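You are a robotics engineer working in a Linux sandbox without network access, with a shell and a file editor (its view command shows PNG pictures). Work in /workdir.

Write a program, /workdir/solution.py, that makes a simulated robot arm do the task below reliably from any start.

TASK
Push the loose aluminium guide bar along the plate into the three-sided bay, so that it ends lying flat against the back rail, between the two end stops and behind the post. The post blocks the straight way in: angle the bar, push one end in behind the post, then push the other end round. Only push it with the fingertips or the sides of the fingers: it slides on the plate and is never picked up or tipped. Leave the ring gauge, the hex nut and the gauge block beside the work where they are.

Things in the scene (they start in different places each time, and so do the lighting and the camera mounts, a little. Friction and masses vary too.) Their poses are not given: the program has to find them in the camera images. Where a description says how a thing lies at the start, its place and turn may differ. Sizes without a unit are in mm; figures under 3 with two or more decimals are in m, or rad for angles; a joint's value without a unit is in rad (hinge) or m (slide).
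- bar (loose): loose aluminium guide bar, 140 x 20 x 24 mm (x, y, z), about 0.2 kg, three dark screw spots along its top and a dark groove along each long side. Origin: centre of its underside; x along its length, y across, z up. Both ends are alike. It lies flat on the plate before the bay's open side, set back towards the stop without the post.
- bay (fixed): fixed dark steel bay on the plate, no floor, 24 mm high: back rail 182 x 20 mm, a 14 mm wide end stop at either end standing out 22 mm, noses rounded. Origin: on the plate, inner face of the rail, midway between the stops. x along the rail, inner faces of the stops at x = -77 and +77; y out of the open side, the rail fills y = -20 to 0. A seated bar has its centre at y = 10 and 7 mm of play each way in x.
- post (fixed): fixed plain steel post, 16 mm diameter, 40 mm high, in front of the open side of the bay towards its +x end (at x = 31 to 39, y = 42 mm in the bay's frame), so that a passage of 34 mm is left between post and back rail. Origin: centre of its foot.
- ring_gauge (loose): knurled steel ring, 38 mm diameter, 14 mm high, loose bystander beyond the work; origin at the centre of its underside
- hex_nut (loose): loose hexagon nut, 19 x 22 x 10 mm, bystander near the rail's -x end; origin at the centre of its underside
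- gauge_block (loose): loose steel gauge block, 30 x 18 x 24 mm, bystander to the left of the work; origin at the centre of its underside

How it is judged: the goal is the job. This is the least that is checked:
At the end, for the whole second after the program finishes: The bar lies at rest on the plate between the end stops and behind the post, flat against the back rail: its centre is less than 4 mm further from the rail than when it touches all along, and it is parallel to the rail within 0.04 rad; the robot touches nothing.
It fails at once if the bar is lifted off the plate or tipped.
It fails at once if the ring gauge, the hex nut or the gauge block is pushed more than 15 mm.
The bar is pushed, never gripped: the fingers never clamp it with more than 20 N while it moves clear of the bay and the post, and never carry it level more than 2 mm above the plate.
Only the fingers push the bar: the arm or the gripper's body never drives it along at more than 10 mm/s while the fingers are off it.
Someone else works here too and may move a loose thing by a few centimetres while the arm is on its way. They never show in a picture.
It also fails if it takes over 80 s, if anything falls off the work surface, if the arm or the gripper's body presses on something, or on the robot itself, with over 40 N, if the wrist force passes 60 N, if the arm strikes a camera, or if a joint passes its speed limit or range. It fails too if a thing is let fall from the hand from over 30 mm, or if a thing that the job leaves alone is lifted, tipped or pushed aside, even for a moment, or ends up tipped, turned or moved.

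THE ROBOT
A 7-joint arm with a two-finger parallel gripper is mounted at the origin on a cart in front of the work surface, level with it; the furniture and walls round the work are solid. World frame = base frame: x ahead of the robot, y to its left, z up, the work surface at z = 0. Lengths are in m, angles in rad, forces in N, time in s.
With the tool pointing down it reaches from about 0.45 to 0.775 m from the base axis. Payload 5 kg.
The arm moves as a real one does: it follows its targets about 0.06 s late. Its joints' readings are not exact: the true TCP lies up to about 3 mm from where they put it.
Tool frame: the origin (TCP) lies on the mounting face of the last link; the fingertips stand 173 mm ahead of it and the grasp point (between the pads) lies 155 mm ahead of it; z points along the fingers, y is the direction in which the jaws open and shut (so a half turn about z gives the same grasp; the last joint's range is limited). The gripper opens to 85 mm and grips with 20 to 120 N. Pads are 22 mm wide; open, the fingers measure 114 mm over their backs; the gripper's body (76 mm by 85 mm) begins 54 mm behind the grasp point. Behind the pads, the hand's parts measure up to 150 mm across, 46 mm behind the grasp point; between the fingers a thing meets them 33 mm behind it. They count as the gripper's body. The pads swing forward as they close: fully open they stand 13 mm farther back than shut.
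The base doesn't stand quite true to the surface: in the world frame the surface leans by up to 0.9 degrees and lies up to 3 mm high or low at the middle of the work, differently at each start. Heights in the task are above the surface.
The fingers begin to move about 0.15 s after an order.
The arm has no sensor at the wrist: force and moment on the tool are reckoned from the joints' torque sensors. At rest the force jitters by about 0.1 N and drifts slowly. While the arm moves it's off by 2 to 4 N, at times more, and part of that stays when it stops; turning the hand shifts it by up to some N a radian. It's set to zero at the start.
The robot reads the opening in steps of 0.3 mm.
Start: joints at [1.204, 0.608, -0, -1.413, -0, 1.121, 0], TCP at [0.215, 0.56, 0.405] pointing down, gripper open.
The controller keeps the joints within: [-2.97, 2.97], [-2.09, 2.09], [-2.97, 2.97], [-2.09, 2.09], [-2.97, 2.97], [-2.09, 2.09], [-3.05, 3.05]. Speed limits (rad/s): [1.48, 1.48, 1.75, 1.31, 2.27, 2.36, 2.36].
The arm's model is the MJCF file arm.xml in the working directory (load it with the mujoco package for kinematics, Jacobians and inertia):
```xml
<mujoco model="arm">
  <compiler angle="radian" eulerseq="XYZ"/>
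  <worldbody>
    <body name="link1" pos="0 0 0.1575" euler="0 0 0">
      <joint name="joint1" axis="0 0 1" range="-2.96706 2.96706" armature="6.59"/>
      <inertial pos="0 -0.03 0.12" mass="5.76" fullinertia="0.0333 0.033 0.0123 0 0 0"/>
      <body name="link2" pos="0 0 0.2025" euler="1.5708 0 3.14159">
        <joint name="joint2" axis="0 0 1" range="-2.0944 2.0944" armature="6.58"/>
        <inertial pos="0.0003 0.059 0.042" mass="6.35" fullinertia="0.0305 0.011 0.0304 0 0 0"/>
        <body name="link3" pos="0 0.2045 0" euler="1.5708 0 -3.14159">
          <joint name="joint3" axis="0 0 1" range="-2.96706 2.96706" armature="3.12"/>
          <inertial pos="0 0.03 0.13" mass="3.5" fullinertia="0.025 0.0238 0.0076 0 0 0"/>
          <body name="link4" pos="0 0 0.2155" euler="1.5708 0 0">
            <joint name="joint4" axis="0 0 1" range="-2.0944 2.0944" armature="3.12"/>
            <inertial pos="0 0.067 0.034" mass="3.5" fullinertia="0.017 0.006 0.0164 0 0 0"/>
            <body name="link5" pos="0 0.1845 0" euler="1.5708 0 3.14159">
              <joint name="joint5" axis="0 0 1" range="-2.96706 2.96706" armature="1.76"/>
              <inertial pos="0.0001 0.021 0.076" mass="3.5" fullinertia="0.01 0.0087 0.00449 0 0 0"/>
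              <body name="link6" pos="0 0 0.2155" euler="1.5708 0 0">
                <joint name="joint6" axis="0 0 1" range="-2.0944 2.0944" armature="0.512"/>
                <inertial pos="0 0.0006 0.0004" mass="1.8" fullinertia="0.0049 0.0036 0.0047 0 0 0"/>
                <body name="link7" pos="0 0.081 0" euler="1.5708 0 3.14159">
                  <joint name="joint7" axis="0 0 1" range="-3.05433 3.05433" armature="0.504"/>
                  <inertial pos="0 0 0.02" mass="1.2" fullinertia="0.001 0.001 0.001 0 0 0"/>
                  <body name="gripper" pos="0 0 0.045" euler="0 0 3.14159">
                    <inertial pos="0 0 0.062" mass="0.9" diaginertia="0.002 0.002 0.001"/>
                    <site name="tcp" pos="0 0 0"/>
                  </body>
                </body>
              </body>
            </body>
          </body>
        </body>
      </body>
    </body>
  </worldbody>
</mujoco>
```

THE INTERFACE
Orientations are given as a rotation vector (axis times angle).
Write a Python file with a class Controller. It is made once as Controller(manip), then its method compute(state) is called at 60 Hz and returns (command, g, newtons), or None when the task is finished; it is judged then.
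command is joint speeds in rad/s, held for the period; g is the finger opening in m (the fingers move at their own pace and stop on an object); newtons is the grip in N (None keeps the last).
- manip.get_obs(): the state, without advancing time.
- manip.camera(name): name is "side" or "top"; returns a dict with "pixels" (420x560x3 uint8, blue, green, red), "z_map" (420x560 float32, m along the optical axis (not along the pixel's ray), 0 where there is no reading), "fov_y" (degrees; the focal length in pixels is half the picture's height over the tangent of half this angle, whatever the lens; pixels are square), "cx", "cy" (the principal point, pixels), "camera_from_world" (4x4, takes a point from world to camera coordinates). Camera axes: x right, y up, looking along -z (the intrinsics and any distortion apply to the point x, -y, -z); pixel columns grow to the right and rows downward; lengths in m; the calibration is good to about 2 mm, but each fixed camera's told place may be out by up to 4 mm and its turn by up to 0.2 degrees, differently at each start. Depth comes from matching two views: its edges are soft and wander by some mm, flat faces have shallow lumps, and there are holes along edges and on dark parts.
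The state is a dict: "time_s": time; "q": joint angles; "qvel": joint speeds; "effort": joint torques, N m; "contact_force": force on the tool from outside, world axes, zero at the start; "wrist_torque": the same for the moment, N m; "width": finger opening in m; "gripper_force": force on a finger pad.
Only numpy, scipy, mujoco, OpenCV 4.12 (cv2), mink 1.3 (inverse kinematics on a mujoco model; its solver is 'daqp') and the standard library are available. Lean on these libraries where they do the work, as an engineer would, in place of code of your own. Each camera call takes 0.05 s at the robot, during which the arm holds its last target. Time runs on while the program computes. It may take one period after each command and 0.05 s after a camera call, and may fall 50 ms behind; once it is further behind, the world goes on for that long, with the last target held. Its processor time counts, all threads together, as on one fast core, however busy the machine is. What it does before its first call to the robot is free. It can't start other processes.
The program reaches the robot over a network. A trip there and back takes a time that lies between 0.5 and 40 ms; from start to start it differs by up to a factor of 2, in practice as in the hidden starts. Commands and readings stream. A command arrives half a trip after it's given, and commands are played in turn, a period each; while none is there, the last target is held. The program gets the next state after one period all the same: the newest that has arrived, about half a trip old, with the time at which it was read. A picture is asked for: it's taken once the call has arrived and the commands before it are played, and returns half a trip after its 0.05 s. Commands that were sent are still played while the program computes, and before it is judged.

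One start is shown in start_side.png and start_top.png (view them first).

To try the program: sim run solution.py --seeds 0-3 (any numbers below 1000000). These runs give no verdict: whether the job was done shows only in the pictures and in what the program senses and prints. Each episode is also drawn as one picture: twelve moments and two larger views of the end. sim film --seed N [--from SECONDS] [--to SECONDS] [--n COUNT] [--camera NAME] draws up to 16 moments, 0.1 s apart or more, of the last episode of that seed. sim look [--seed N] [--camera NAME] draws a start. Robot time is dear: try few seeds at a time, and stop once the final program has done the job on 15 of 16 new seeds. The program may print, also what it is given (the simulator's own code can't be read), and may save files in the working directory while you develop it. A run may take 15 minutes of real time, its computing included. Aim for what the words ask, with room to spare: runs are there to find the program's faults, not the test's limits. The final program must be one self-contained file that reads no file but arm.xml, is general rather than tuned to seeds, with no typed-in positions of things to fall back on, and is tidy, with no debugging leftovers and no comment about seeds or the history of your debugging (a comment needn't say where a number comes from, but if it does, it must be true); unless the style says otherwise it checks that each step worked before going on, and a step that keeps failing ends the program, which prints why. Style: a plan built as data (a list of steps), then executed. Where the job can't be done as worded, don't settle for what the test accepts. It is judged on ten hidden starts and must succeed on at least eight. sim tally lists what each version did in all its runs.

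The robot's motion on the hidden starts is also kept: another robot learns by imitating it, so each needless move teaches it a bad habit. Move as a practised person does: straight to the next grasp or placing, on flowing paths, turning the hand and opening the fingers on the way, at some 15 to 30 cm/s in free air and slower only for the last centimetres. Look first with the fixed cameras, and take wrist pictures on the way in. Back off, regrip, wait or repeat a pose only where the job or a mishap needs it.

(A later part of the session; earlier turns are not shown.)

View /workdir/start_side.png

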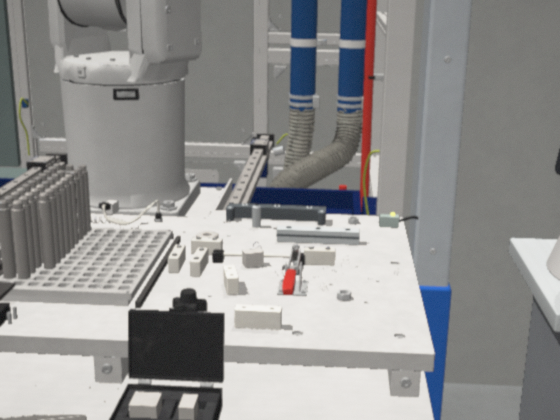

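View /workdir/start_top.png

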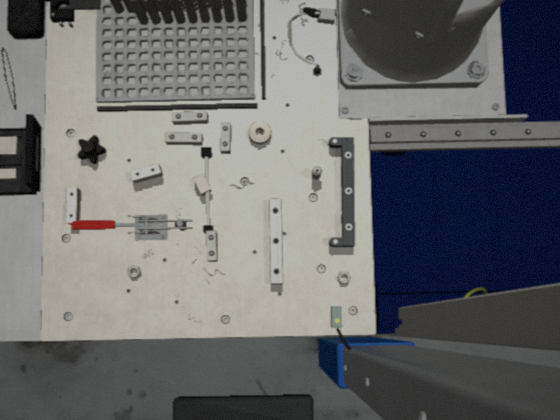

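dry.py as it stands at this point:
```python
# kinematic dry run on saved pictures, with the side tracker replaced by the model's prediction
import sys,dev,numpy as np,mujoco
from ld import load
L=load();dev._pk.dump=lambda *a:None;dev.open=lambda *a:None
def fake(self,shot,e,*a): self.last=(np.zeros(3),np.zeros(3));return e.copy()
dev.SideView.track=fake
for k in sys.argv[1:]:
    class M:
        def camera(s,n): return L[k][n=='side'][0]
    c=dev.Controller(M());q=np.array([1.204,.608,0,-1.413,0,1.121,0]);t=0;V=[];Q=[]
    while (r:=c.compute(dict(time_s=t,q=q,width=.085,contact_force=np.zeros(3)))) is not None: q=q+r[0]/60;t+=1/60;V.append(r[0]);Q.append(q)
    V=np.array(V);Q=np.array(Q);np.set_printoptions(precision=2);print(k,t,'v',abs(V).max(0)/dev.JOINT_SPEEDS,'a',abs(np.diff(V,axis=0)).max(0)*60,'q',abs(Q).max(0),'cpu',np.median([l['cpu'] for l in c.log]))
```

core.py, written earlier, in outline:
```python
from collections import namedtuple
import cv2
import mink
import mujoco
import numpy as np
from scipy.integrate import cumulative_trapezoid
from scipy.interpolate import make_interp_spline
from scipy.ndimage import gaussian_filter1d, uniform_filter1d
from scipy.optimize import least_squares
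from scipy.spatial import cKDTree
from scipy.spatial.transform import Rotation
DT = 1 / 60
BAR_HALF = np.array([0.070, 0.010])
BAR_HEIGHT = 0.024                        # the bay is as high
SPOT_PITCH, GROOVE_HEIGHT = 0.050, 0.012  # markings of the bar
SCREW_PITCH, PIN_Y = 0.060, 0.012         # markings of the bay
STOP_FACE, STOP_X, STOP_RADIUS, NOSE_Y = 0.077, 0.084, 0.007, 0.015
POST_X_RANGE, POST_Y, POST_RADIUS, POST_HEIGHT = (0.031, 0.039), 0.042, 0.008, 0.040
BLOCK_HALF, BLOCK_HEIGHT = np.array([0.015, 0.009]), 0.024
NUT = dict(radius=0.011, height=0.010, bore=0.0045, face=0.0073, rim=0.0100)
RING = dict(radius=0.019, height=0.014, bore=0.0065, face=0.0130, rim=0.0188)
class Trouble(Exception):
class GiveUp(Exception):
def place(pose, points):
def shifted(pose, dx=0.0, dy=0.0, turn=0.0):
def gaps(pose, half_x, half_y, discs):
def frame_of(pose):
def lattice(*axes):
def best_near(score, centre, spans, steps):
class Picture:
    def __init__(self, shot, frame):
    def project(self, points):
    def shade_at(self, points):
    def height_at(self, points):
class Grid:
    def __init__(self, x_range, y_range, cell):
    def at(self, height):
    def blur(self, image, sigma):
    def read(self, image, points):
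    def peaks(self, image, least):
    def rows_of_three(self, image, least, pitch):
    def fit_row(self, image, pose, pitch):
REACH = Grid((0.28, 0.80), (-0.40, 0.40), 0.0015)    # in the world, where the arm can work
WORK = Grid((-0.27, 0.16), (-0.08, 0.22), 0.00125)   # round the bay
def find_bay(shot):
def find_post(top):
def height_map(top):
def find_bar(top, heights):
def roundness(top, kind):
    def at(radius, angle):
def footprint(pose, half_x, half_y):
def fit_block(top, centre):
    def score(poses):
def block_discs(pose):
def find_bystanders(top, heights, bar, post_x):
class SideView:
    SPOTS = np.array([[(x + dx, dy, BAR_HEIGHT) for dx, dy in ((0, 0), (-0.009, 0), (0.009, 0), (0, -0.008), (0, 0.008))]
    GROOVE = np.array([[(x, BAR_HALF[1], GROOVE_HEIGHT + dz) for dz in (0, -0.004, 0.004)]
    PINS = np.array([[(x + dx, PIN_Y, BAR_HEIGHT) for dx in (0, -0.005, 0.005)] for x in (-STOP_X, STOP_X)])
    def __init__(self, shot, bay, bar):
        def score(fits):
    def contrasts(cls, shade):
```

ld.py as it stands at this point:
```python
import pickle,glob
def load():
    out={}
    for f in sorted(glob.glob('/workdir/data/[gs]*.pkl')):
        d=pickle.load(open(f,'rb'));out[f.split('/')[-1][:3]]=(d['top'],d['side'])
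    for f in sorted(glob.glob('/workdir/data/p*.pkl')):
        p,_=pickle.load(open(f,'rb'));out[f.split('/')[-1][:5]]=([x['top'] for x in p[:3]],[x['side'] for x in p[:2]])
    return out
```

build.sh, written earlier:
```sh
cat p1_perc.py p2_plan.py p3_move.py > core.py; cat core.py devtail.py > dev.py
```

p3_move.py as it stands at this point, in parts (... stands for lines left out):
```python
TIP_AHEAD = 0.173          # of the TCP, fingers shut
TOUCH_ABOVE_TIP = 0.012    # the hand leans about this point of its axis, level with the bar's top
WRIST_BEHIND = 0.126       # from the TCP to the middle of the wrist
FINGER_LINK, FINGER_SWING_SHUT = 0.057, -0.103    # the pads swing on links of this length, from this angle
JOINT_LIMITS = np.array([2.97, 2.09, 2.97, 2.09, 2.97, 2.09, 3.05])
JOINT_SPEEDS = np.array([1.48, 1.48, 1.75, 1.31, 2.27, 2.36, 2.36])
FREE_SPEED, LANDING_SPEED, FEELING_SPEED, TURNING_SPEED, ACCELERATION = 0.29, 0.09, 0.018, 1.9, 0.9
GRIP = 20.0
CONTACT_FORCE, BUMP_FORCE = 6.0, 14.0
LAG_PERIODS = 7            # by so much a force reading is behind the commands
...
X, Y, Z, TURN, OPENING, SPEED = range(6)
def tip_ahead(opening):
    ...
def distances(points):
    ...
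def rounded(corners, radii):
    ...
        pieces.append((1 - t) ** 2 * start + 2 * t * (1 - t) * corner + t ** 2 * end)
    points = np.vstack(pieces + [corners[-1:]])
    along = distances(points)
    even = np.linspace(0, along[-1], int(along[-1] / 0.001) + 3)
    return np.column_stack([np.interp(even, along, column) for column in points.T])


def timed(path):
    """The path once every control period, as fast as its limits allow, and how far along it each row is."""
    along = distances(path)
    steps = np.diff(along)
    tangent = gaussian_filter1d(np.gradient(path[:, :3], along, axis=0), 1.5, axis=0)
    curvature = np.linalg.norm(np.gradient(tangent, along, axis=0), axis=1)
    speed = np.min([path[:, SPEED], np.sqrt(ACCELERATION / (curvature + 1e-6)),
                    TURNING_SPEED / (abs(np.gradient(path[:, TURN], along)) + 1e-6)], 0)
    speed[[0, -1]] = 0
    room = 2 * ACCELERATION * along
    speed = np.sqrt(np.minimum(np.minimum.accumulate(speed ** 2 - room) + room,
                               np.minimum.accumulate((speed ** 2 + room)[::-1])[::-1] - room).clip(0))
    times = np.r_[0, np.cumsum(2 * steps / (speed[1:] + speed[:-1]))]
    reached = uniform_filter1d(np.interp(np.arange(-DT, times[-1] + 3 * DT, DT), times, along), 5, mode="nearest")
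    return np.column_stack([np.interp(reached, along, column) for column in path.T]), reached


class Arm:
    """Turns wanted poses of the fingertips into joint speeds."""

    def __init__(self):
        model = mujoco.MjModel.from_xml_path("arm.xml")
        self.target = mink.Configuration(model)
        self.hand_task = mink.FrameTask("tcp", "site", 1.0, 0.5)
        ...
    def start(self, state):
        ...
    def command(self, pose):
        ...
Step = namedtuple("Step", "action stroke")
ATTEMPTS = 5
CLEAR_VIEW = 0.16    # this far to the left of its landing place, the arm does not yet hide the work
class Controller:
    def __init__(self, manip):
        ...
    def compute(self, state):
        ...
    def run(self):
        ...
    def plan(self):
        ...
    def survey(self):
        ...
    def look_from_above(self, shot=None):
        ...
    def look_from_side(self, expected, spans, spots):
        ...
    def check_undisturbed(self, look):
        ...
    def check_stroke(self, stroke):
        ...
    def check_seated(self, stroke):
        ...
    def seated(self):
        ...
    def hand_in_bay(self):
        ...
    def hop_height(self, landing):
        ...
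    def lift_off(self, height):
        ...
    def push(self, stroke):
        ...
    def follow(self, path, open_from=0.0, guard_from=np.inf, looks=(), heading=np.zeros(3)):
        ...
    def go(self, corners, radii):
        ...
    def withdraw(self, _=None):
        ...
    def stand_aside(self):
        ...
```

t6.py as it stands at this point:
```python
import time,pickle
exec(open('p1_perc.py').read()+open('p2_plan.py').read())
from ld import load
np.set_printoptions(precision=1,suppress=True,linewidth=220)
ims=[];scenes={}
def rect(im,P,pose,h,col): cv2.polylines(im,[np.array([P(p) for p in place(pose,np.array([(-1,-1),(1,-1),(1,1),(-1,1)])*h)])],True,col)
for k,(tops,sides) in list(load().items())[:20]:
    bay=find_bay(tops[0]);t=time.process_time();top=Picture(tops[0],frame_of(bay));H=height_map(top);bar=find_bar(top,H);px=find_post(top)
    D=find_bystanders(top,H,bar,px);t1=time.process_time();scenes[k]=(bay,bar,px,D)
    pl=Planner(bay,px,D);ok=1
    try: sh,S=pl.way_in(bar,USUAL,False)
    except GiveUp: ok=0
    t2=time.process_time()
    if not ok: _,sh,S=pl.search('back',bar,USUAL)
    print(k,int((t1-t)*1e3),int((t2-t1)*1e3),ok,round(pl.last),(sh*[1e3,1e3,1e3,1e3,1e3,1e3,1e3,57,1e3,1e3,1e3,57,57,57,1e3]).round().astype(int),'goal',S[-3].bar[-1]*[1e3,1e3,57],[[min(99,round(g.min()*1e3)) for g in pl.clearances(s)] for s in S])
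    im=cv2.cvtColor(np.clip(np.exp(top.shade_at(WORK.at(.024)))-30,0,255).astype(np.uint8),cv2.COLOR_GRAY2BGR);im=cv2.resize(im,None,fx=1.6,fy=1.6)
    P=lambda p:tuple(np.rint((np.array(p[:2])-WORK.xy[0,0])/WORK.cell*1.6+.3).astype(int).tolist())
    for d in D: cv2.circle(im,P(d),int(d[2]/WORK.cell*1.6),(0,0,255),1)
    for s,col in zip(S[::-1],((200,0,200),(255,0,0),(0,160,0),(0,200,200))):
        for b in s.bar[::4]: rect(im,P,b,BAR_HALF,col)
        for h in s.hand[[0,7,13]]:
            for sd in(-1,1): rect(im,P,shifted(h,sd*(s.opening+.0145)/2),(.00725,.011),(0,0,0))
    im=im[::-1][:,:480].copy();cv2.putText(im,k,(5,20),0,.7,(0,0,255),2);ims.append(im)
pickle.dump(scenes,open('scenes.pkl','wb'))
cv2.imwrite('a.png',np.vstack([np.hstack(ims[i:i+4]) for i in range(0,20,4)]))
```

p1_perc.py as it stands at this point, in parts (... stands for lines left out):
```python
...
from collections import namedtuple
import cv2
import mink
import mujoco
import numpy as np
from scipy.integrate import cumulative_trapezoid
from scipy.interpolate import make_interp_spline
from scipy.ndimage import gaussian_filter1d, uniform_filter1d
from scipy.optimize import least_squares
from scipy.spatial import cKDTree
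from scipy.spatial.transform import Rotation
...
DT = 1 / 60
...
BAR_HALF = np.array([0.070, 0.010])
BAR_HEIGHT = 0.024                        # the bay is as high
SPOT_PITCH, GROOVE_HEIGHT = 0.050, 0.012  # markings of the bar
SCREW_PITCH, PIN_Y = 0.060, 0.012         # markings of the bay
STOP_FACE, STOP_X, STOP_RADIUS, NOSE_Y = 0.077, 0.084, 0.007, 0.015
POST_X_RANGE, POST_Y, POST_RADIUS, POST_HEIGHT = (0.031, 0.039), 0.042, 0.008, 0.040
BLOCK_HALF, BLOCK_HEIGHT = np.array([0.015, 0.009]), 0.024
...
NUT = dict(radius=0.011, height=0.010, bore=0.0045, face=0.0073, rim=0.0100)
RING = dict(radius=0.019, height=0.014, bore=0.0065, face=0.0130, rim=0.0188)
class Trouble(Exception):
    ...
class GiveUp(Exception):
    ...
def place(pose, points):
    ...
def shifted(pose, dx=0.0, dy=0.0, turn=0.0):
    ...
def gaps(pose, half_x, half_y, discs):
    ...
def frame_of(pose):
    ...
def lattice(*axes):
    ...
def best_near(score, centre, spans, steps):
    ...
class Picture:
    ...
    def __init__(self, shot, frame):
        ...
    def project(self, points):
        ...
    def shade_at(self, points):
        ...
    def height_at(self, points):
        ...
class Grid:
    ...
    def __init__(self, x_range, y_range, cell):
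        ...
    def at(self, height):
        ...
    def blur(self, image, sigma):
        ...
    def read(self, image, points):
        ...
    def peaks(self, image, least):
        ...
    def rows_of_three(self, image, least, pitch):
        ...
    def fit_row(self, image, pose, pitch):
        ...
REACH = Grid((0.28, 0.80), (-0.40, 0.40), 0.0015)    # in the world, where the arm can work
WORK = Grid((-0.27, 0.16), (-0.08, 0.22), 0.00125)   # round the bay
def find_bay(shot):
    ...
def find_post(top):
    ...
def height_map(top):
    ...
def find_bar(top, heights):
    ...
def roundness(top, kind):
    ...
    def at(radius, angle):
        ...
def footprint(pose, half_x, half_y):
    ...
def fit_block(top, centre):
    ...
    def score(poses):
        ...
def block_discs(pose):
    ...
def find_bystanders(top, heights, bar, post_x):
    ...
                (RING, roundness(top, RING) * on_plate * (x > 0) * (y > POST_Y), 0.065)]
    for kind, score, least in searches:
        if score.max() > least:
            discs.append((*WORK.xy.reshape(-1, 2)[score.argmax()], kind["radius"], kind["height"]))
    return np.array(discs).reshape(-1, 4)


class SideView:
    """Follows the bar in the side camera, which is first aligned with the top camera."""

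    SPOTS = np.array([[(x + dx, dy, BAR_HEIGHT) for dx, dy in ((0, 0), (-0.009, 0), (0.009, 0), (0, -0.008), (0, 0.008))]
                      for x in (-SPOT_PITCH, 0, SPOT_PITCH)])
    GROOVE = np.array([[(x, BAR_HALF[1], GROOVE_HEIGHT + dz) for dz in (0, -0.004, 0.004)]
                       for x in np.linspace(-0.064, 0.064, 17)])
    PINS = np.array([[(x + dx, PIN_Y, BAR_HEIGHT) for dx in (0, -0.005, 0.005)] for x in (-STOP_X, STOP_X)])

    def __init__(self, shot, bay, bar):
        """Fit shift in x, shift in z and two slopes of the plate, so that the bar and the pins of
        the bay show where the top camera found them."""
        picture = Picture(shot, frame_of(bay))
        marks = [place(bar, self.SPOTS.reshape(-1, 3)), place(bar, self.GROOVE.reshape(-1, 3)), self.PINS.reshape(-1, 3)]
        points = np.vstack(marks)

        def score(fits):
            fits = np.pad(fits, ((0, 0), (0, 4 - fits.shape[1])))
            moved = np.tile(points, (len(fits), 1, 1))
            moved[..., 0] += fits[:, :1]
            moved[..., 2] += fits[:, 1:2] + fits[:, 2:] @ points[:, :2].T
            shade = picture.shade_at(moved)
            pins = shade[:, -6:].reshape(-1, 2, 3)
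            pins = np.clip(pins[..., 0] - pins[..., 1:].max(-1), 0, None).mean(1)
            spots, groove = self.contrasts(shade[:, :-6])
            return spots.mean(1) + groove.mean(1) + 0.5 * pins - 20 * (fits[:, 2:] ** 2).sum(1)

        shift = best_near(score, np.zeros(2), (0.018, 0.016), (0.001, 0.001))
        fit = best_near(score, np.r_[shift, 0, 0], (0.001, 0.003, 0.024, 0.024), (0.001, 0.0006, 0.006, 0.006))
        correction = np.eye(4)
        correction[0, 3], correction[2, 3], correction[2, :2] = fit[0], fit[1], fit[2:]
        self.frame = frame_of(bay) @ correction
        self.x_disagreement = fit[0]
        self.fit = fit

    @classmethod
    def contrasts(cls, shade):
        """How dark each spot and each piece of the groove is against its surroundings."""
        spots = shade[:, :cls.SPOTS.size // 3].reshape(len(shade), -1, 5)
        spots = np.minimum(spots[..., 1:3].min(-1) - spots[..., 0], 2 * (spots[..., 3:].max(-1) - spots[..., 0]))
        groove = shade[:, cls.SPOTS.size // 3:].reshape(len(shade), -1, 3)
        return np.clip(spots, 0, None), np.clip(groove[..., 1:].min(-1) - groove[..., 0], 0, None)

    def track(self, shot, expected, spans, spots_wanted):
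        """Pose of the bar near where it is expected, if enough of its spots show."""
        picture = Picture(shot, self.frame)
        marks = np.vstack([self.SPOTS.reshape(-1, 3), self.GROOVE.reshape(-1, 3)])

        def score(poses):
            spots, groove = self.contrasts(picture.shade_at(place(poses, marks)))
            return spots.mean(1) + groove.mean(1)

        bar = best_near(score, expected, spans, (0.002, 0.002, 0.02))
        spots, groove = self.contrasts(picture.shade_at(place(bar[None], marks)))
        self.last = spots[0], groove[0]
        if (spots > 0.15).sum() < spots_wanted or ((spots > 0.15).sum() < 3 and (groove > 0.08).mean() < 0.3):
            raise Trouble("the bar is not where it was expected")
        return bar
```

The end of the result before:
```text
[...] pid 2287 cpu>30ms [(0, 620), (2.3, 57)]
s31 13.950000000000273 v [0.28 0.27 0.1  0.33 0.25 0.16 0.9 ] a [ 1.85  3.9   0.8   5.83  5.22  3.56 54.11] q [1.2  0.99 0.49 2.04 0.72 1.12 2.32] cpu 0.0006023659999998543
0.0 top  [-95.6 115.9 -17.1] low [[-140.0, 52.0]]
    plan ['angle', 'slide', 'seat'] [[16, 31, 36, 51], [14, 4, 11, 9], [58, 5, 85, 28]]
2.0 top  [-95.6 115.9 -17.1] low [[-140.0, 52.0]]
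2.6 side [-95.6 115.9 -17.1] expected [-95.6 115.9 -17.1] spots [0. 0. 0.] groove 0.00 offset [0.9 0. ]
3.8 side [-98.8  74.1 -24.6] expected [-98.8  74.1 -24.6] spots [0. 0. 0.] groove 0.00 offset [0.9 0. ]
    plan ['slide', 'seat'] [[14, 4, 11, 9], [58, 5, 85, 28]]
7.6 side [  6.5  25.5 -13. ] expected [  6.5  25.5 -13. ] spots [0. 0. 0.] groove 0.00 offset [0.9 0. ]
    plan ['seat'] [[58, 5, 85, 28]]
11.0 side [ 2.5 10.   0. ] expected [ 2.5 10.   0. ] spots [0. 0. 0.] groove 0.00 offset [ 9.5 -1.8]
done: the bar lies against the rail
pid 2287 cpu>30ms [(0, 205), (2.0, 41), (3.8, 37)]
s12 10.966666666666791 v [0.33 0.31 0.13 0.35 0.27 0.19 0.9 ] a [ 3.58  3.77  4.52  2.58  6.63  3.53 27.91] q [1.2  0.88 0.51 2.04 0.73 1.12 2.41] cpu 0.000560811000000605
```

```bash
cd /workdir; python - <<'E'
s=open('p3_move.py').read()
a=s.index("def timed");b=s.index("class Arm")
s=s[:a]+'''def timed(path):
    """The path once every control period, as fast as its limits allow, and how far along it each row is."""
    points = path[:, :OPENING] * (1, 1, 1, 0.07)    # turning counts as travel, so that it starts as gently
    steps = np.linalg.norm(np.diff(points, axis=0), axis=1)
    along, travelled = np.r_[0, np.cumsum(steps)], distances(path)
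    tangent = gaussian_filter1d(np.gradient(points, along, axis=0), 1.5, axis=0)
    curvature = np.linalg.norm(np.gradient(tangent, along, axis=0), axis=1)
    speed = np.min([path[:, SPEED] / np.gradient(travelled, along), np.sqrt(ACCELERATION / (curvature + 1e-6)),
                    TURNING_SPEED / (abs(np.gradient(path[:, TURN], along)) + 1e-6)], 0)
    speed[[0, -1]] = 0
    room = 2 * ACCELERATION * along
    speed = np.sqrt(np.minimum(np.minimum.accumulate(speed ** 2 - room) + room,
                               np.minimum.accumulate((speed ** 2 + room)[::-1])[::-1] - room).clip(0))
    times = np.r_[0, np.cumsum(2 * steps / (speed[1:] + speed[:-1]))]
    reached = uniform_filter1d(np.interp(np.arange(-DT, times[-1] + 3 * DT, DT), times, along), 5, mode="nearest")
    return np.column_stack([np.interp(reached, along, column) for column in path.T]), np.interp(reached, along, travelled)


'''+s[b:]
open('p3_move.py','w').write(s)
E
sh build.sh; OMP_NUM_THREADS=1 python dry.py g1_ s31 | grep ' v '; sim run dev.py --seeds 0-2
```

```text
g1_ 11.250000000000139 v [0.29 0.26 0.11 0.3  0.18 0.11 0.77] a [ 1.85  3.19  0.79  2.83  4.09  3.13 38.71] q [1.2  1.01 0.49 2.03 0.69 1.12 2.21] cpu 0.0006405109999998437
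s31 14.050000000000278 v [0.28 0.25 0.1  0.32 0.24 0.15 0.9 ] a [ 1.99  3.9   0.86  3.02  5.22  3.12 29.46] q [1.2  0.99 0.49 2.04 0.72 1.12 2.32] cpu 0.0006745214999996918
seed 0: ran (11.92 s)
  peaks (forces smoothed over 0.04 s; joint_speed as a share of its limit): {'wrist_N': 9.85, 'joint_speed': 0.77}
  printed:
    0.0 top  [-70.9 108.   10.6] low [[-171.0, -21.0], [66.0, 112.0]]
        plan ['angle', 'slide', 'seat'] [[47, 22, 21, 47], [69, 5, 78, 9], [70, 5, 60, 31]]
    2.3 top  [-70.9 108.   10.6] low [[-172.0, -21.0], [66.0, 112.0]]
    3.0 side [-71.4 107.9  10.9] expected [-70.9 108.   10.6] spots [39.6 41.7 25.9] groove 1.00 offset [-1.8  0. ]
    4.4 side [-76.8  54.8 -21.4] expected [-77.   53.4 -19.6] spots [39.8 36.5 57.7] groove 0.71 offset [-1.8  0. ]
        plan ['slide', 'seat'] [[69, 5, 79, 9], [70, 5, 60, 31]]
    7.4 contact 11.8 mm before the end
    7.4 side [  8.2  21.3 -15.4] expected [  6.6  25.8 -13.3] spots [44.2 54.8 19.7] groove 0.88 offset [-2.3 -1.3]
        plan ['seat'] [[73, 10, 60, 28]]
    9.9 contact 4.8 mm before the end
    10.6 side [ 1.8  6.1 -0.9] expected [ 3. 10.  0.] spots [38.7 40.8  0. ] groove 0.88 offset [-7.6 -0. ]
    done: the bar lies against the rail
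    pid 2314 cpu>30ms [(0.0, 321), (2.3, 76), (4.4, 68), (7.4, 38)]
seed 1: ran (12.42 s)
  peaks (forces smoothed over 0.04 s; joint_speed as a share of its limit): {'wrist_N': 10.34, 'joint_speed': 0.87}
  printed:
    0.0 top  [-83.2 108.3   8.5] low [[-147.0, -38.0], [-156.0, 206.0], [129.0, 76.0]]
        plan ['angle', 'slide', 'seat'] [[28, 21, 5, 43], [76, 4, 74, 9], [77, 5, 47, 28]]
    2.0 top  [-83.2 108.3   8.6] low [[-147.0, -38.0], [-156.0, 206.0], [129.0, 76.0]]
    2.8 side [-82.7 108.4   8.5] expected [-83.2 108.3   8.5] spots [50.9 46.5 44.7] groove 0.76 offset [0.7 0. ]
    4.4 side [-98.8  65.1 -21.9] expected [-88.3  56.9 -19.9] spots [ 0.   0.  80.1] groove 0.71 offset [0.7 0. ]
        plan ['slide', 'seat'] [[75, 4, 80, 9], [77, 5, 47, 28]]
    7.9 contact 7.8 mm before the end
    7.9 side [  7.3  24.  -14.9] expected [  6.5  25.5 -13.1] spots [55.2 57.7 53.9] groove 0.94 offset [-0.8 -3.9]
        plan ['seat'] [[78, 7, 47, 26]]
    10.4 contact 4.6 mm before the end
    11.1 side [ 2.5  6.8 -0.1] expected [ 2.4 10.   0. ] spots [50.4 57.7 41.7] groove 0.88 offset [-0.7 -4. ]
    done: the bar lies against the rail
    pid 2315 cpu>30ms [(0.0, 352), (2.0, 97), (4.4, 81), (7.9, 37)]
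seed 2: ran (11.84 s)
  peaks (forces smoothed over 0.04 s; joint_speed as a share of its limit): {'wrist_N': 6.99, 'joint_speed': 0.77}
  printed:
    0.0 top  [-98.  102.1   2.2] low [[-150.0, -20.0], [60.0, 134.0]]
        plan ['angle', 'slide', 'seat'] [[66, 14, 31, 34], [61, 4, 61, 9], [74, 5, 69, 30]]
    2.2 top  [-98.  102.1   2.2] low [[-150.0, -20.0], [60.0, 134.0]]
    3.0 side [-98.6 102.1   1.4] expected [-98.  102.1   2.2] spots [27.8 41.8 23.7] groove 1.00 offset [0.9 0. ]
    4.2 side [-107.9   61.9  -20.8] expected [-106.2   56.6  -20.5] spots [ 0.  29.6 73.9] groove 0.65 offset [0.9 0. ]
        plan ['slide', 'seat'] [[65, 4, 64, 9], [74, 5, 69, 30]]
    7.4 contact 14.2 mm before the end
    7.4 side [  7.7  24.6 -14.1] expected [  6.6  25.8 -13.3] spots [43.2 41.  39.5] groove 0.88 offset [-0.6 -4. ]
        plan ['seat'] [[75, 6, 69, 29]]
    9.8 contact 6.5 mm before the end
    10.5 side [4.  7.8 0.4] expected [ 3.2 10.   0. ] spots [ 1.1 65.2 47.2] groove 0.88 offset [-7.  -2.5]
    done: the bar lies against the rail
    pid 2316 cpu>30ms [(0.0, 278), (2.2, 78), (3.0, 34), (4.2, 57), (7.4, 36)]
seed 0 drawn, picture: /workdir/pics/film_26_0.png
seed 1 drawn, picture: /workdir/pics/film_26_1.png
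seed 2 drawn, picture: /workdir/pics/film_26_2.png
3 run
```

```bash
cd /workdir; cat > vr.py <<'E'
import sys,pickle,cv2,numpy as np
rows=[]
for p in sys.argv[1:]:
    d=pickle.load(open(f'data/r{p}.pkl','rb'));r=[]
    from core import *
    for n,t,shot,pose in [x for x in d['pics'] if x[0]=='side'][-3:]:
        pic=Picture(shot,d['frame']);u,v,_=pic.project(np.array([[[-.05,.04,.02]]]));u,v=int(u[0,0]),int(v[0,0])
        r.append(cv2.resize(shot['pixels'][v-35:v+30,u-90:u+70],None,fx=4,fy=4,interpolation=cv2.INTER_CUBIC))
    rows.append(np.hstack(r))
cv2.imwrite('a.png',np.vstack(rows))
E
cat > vf.py <<'E'
import sys,pickle,cv2,numpy as np
ims=[]
for p in sys.argv[1:]:
    L=pickle.load(open(f'data/r{p}.pkl','rb'))['log'];t=np.array([l['time_s'] for l in L]);F=np.array([l['contact_force'] for l in L]);P=np.array([l['pose'] for l in L])
    im=np.full((330,1800,3),255,np.uint8);X=(t*140).astype(int)
    for y in range(-15,16,5): cv2.line(im,(0,165-y*10),(1800,165-y*10),(220,220,220))
    for s in range(13): cv2.putText(im,str(s),(s*140,325),0,.5,(0,0,0))
    for k,c in enumerate([(0,0,255),(0,160,0),(255,0,0)]): cv2.polylines(im,[np.c_[X,165-F[:,k]*10].astype(np.int32)],False,c)
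    cv2.polylines(im,[np.c_[X,325-P[:,2]*1000].astype(np.int32)],False,(0,0,0))
    v=np.linalg.norm(np.diff(P[:,:3],axis=0),axis=1)*60;cv2.polylines(im,[np.c_[X[1:],325-v*500].astype(np.int32)],False,(200,0,200))
    ims.append(im);print((L[-1]['q']-L[-1]['qc']).round(4),[round(l['width'],4) for l in L[::40]])
cv2.imwrite('b.png',np.vstack(ims))
E
python vr.py 2314 2315 2316; python vf.py 2314 2315 2316
```

View /workdir/pics/film_26_0.png

View /workdir/a.png

View /workdir/b.png

```text
[-0.     -0.0003 -0.0001  0.0001  0.     -0.0001 -0.0001] [0.0854, 0.0621, 0.0621, 0.0621, 0.0621, 0.0621, 0.0621, 0.0561, 0.0029, 0.0029, 0.0029, 0.0029, 0.0029, 0.0029, 0.0029, 0.0029]
[-0.     -0.0003 -0.0001  0.0001  0.0001 -0.0001 -0.0001] [0.0854, 0.0621, 0.0621, 0.0621, 0.0621, 0.0621, 0.0621, 0.0584, 0.0029, 0.0029, 0.0029, 0.0029, 0.0029, 0.0029, 0.0029, 0.0029, 0.0029]
[-0.     -0.0003 -0.0001  0.0001  0.0001 -0.0001 -0.0001] [0.0854, 0.0621, 0.0621, 0.0621, 0.0621, 0.0621, 0.0621, 0.0312, 0.0029, 0.0029, 0.0029, 0.0029, 0.0029, 0.0029, 0.0029, 0.0029]
```

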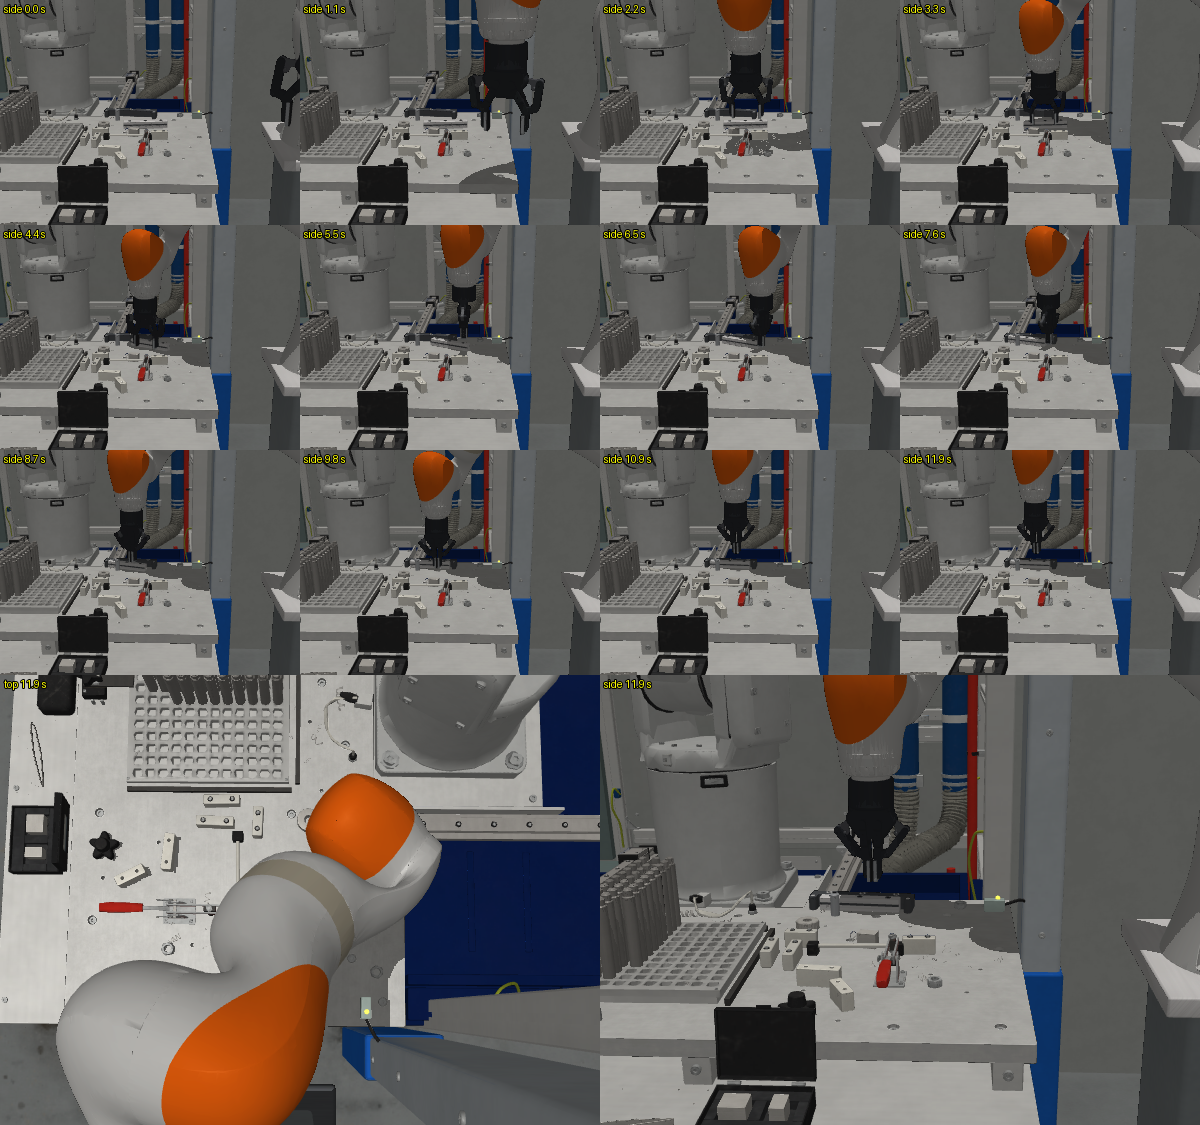

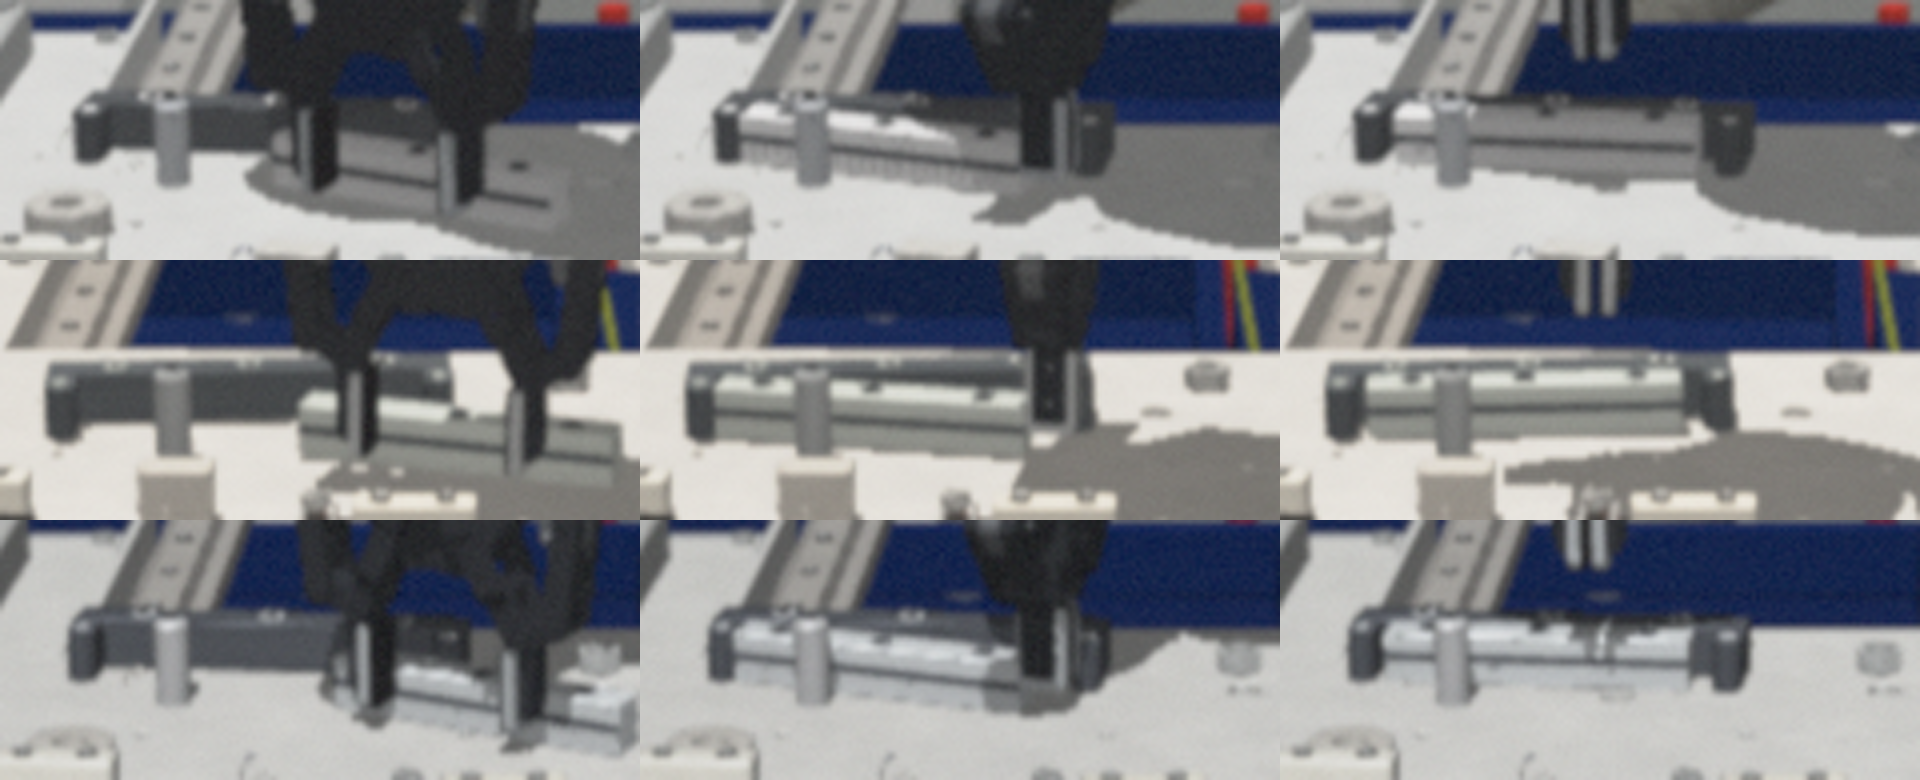

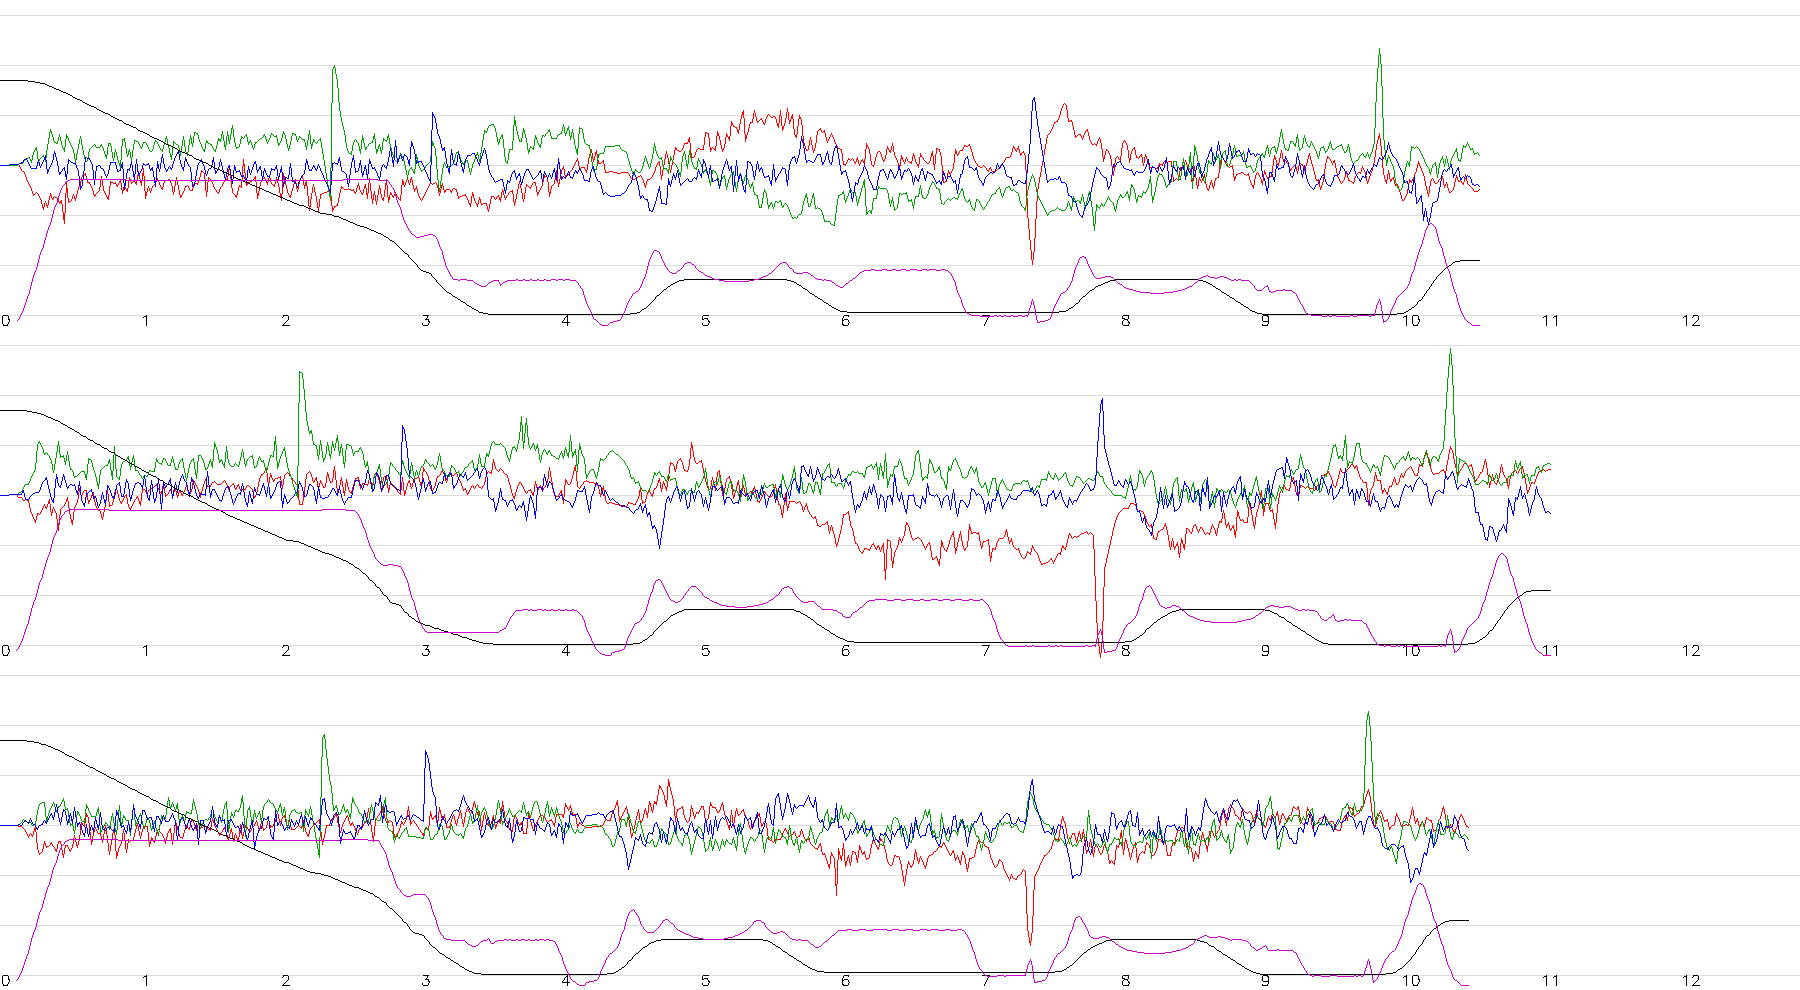

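```bash
cd /workdir; python - <<'E'
s=open('p1_perc.py').read()
a=s.index("class SideView")
s=s[:a]+'''class SideView:
    """Follows the bar in the side camera, which is first aligned with the top camera."""

    # Each mark is a point and the points round it that it is compared with.
    SPOTS = np.array([(x + dx, 0, BAR_HEIGHT + dz) for x in (-SPOT_PITCH, 0, SPOT_PITCH)
                      for dx, dz in ((0, 0), (-0.009, 0), (0.009, 0), (0, -0.0035), (0, 0.0035))])
    GROOVE = np.array([(x, BAR_HALF[1], GROOVE_HEIGHT + dz) for x in np.linspace(-0.066, 0.066, 23)
                       for dz in (0, -0.004, 0.004)])
    MARKS = np.vstack([SPOTS, GROOVE])
    PINS = np.array([(x + dx, PIN_Y, BAR_HEIGHT) for x in (-STOP_X, STOP_X) for dx in (0, -0.0045, 0.0045)])

    def __init__(self, shot, bay, bar):
        """Fit a shift in x, a shift in z and the plate's two slopes, so that the bar and the pins of
        the bay show where the top camera found them."""
        picture = Picture(shot, frame_of(bay))
        points = np.vstack([place(bar, self.MARKS), self.PINS])

        def score(fits):
            fits = np.pad(fits, ((0, 0), (0, 4 - fits.shape[1])))
            moved = np.tile(points, (len(fits), 1, 1))
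            moved[..., 0] += fits[:, :1]
            moved[..., 2] += fits[:, 1:2] + fits[:, 2:] @ points[:, :2].T
            shade = picture.shade_at(moved)
            pins = np.exp(shade[:, len(self.MARKS):]).reshape(-1, 2, 3)
            pins = np.clip(pins[..., 0] - pins[..., 1:].max(-1), 0, None).mean(1) / 100
            return self.match(shade[:, :len(self.MARKS)]) + 0.5 * pins - 20 * (fits[:, 2:] ** 2).sum(1)

        shift = best_near(score, np.zeros(2), (0.020, 0.018), (0.001, 0.001))
        fit = best_near(score, np.r_[shift, 0, 0], (0.001, 0.003, 0.024, 0.024), (0.001, 0.0006, 0.006, 0.006))
        correction = np.eye(4)
        correction[0, 3], correction[2, 3], correction[2, :2] = fit[0], fit[1], fit[2:]
        self.frame = frame_of(bay) @ correction
        self.x_disagreement = fit[0]
        self.fit = fit

    def contrasts(self, shade):
        """How dark each spot and each piece of the groove is against its surroundings."""
        spots = shade[:, :len(self.SPOTS)].reshape(len(shade), -1, 5)
        spots = np.minimum(spots[..., 1:3].min(-1) - spots[..., 0], 2 * (spots[..., 3:].max(-1) - spots[..., 0]))
        groove = shade[:, len(self.SPOTS):].reshape(len(shade), -1, 3)
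        groove = np.minimum(groove[..., 1:].mean(-1) - groove[..., 0], 2 * (groove[..., 1:].min(-1) - groove[..., 0]))
        return np.clip(spots, 0, 0.7), np.clip(groove, 0, None)

    def match(self, shade):
        """The groove gives the bar's line; the spots say where along it the bar is."""
        spots, groove = self.contrasts(shade)
        return groove.mean(1) + 0.3 * spots.mean(1)

    def track(self, shot, expected, spans, spots_wanted):
        """Pose of the bar near where it is expected, if enough of its marks show."""
        picture = Picture(shot, self.frame)

        def score(poses):
            return self.match(picture.shade_at(place(poses, self.MARKS))) - 100 * (poses[:, 0] - expected[0]) ** 2

        bar = best_near(score, expected, spans, (0.002, 0.002, 0.02))
        spots, groove = self.contrasts(picture.shade_at(place(bar[None], self.MARKS)))
        self.last = spots[0], groove[0]
        if (spots > 0.12).sum() < spots_wanted or ((spots > 0.12).sum() < 3 and (groove > 0.08).mean() < 0.3):
            raise Trouble("the bar is not where it was expected")
        return bar
'''
open('p1_perc.py','w').write(s)
E
sh build.sh
cat > t7.py <<'E'
import pickle,glob,sys
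from core import *
from ld import load
np.set_printoptions(precision=1,suppress=True,linewidth=220);m=[1e3,1e3,57.3]
F=[]
for k,(tops,sides) in list(load().items())[:20]:
    bay=find_bay(tops[0]);top=Picture(tops[0],frame_of(bay));bar=find_bar(top,height_map(top));F.append(SideView(sides[0],bay,bar).fit*[1e3,1e3,57.3,57.3])
F=np.array(F);print(F.T);np.set_printoptions(precision=2);print(F.mean(0),F.std(0));np.set_printoptions(precision=1)
for f in sorted(glob.glob('data/r*.pkl')):
    d=pickle.load(open(f,'rb'));P=d['pics'];bay=d['bay'];top=Picture(P[0][2],frame_of(bay));bar=find_bar(top,height_map(top));sv=SideView(P[1][2],bay,bar)
    S=[p for p in P if p[0]=='side'];o=[]
    if len(S)!=5: continue
    for p,name in zip(S[2:],'SER'):
        h=np.r_[place((0,0,-bay[2]),[p[3][:2]-bay[:2]])[0],p[3][3]-bay[2]]
        e={'S':shifted(h,0,-.021),'E':shifted(h,0,.081,np.pi/2),'R':np.array([.003,.01,0])}[name]
        try: b=sv.track(p[2],e,(.016,.014,.1),1);o+=[name,(b-e)*m,(sv.last[0]*100).astype(int)]
        except Trouble: o+=[name,'lost']
    print(f[6:10],sv.fit*[1e3,1e3,57.3,57.3],*o)
E
python t7.py
```

```text
[[ 1.2  1.8 -3.6 -1.   2.1  6.4  1.9 -3.9 -1.4  1.3  5.6  0.9 -0.7 -8.5  2.3 -1.5 -0.1 -1.4  0.8 14.2]
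 [ 1.7 -8.7 -4.8  1.  -2.3 -1.   2.6  1.6 -4.2  5.4  3.7 -1.8  0.9  4.3  4.5 -3.5  0.7  4.3 -3.3 -1.1]
 [-0.6 -0.  -0.5  1.  -0.3 -1.   0.4 -0.6 -0.3 -0.1  0.5 -0.8  0.7  0.6 -0.8  0.2 -0.1  0.4 -1.1  0.3]
 [ 0.8  1.   0.7  0.5  0.8  0.  -0.   0.5  0.5  0.8 -0.4  0.2  0.5  0.5 -0.3 -0.2  0.4  0.7  0.6  0. ]]
[ 0.81 -0.   -0.1   0.38] [4.42 3.64 0.58 0.39]
2314 [-3.6 -5.1 -0.5  0.8] S [ 2.3  2.  -1.5] [39 36  5] E [ 6.4 -3.  -0.9] [44 53 15] R [-0.5 -2.6 -0.4] [36 38  4]
2315 [ 1.2  2.  -0.7  0.7] S [-1.6  5.4 -1.6] [26 44  0] E [ 0.4  1.5 -1.7] [55 57 54] R [-0.4 -3.1  0.1] [50 57 41]
2316 [ 1.8 -8.7 -0.1  0.9] S [-0.4  4.4 -1.8] [11 35 16] E [ 6.   1.  -0.5] [42 40 39] R [ 0.6 -2.3 -0.1] [ 0 65 45]
```

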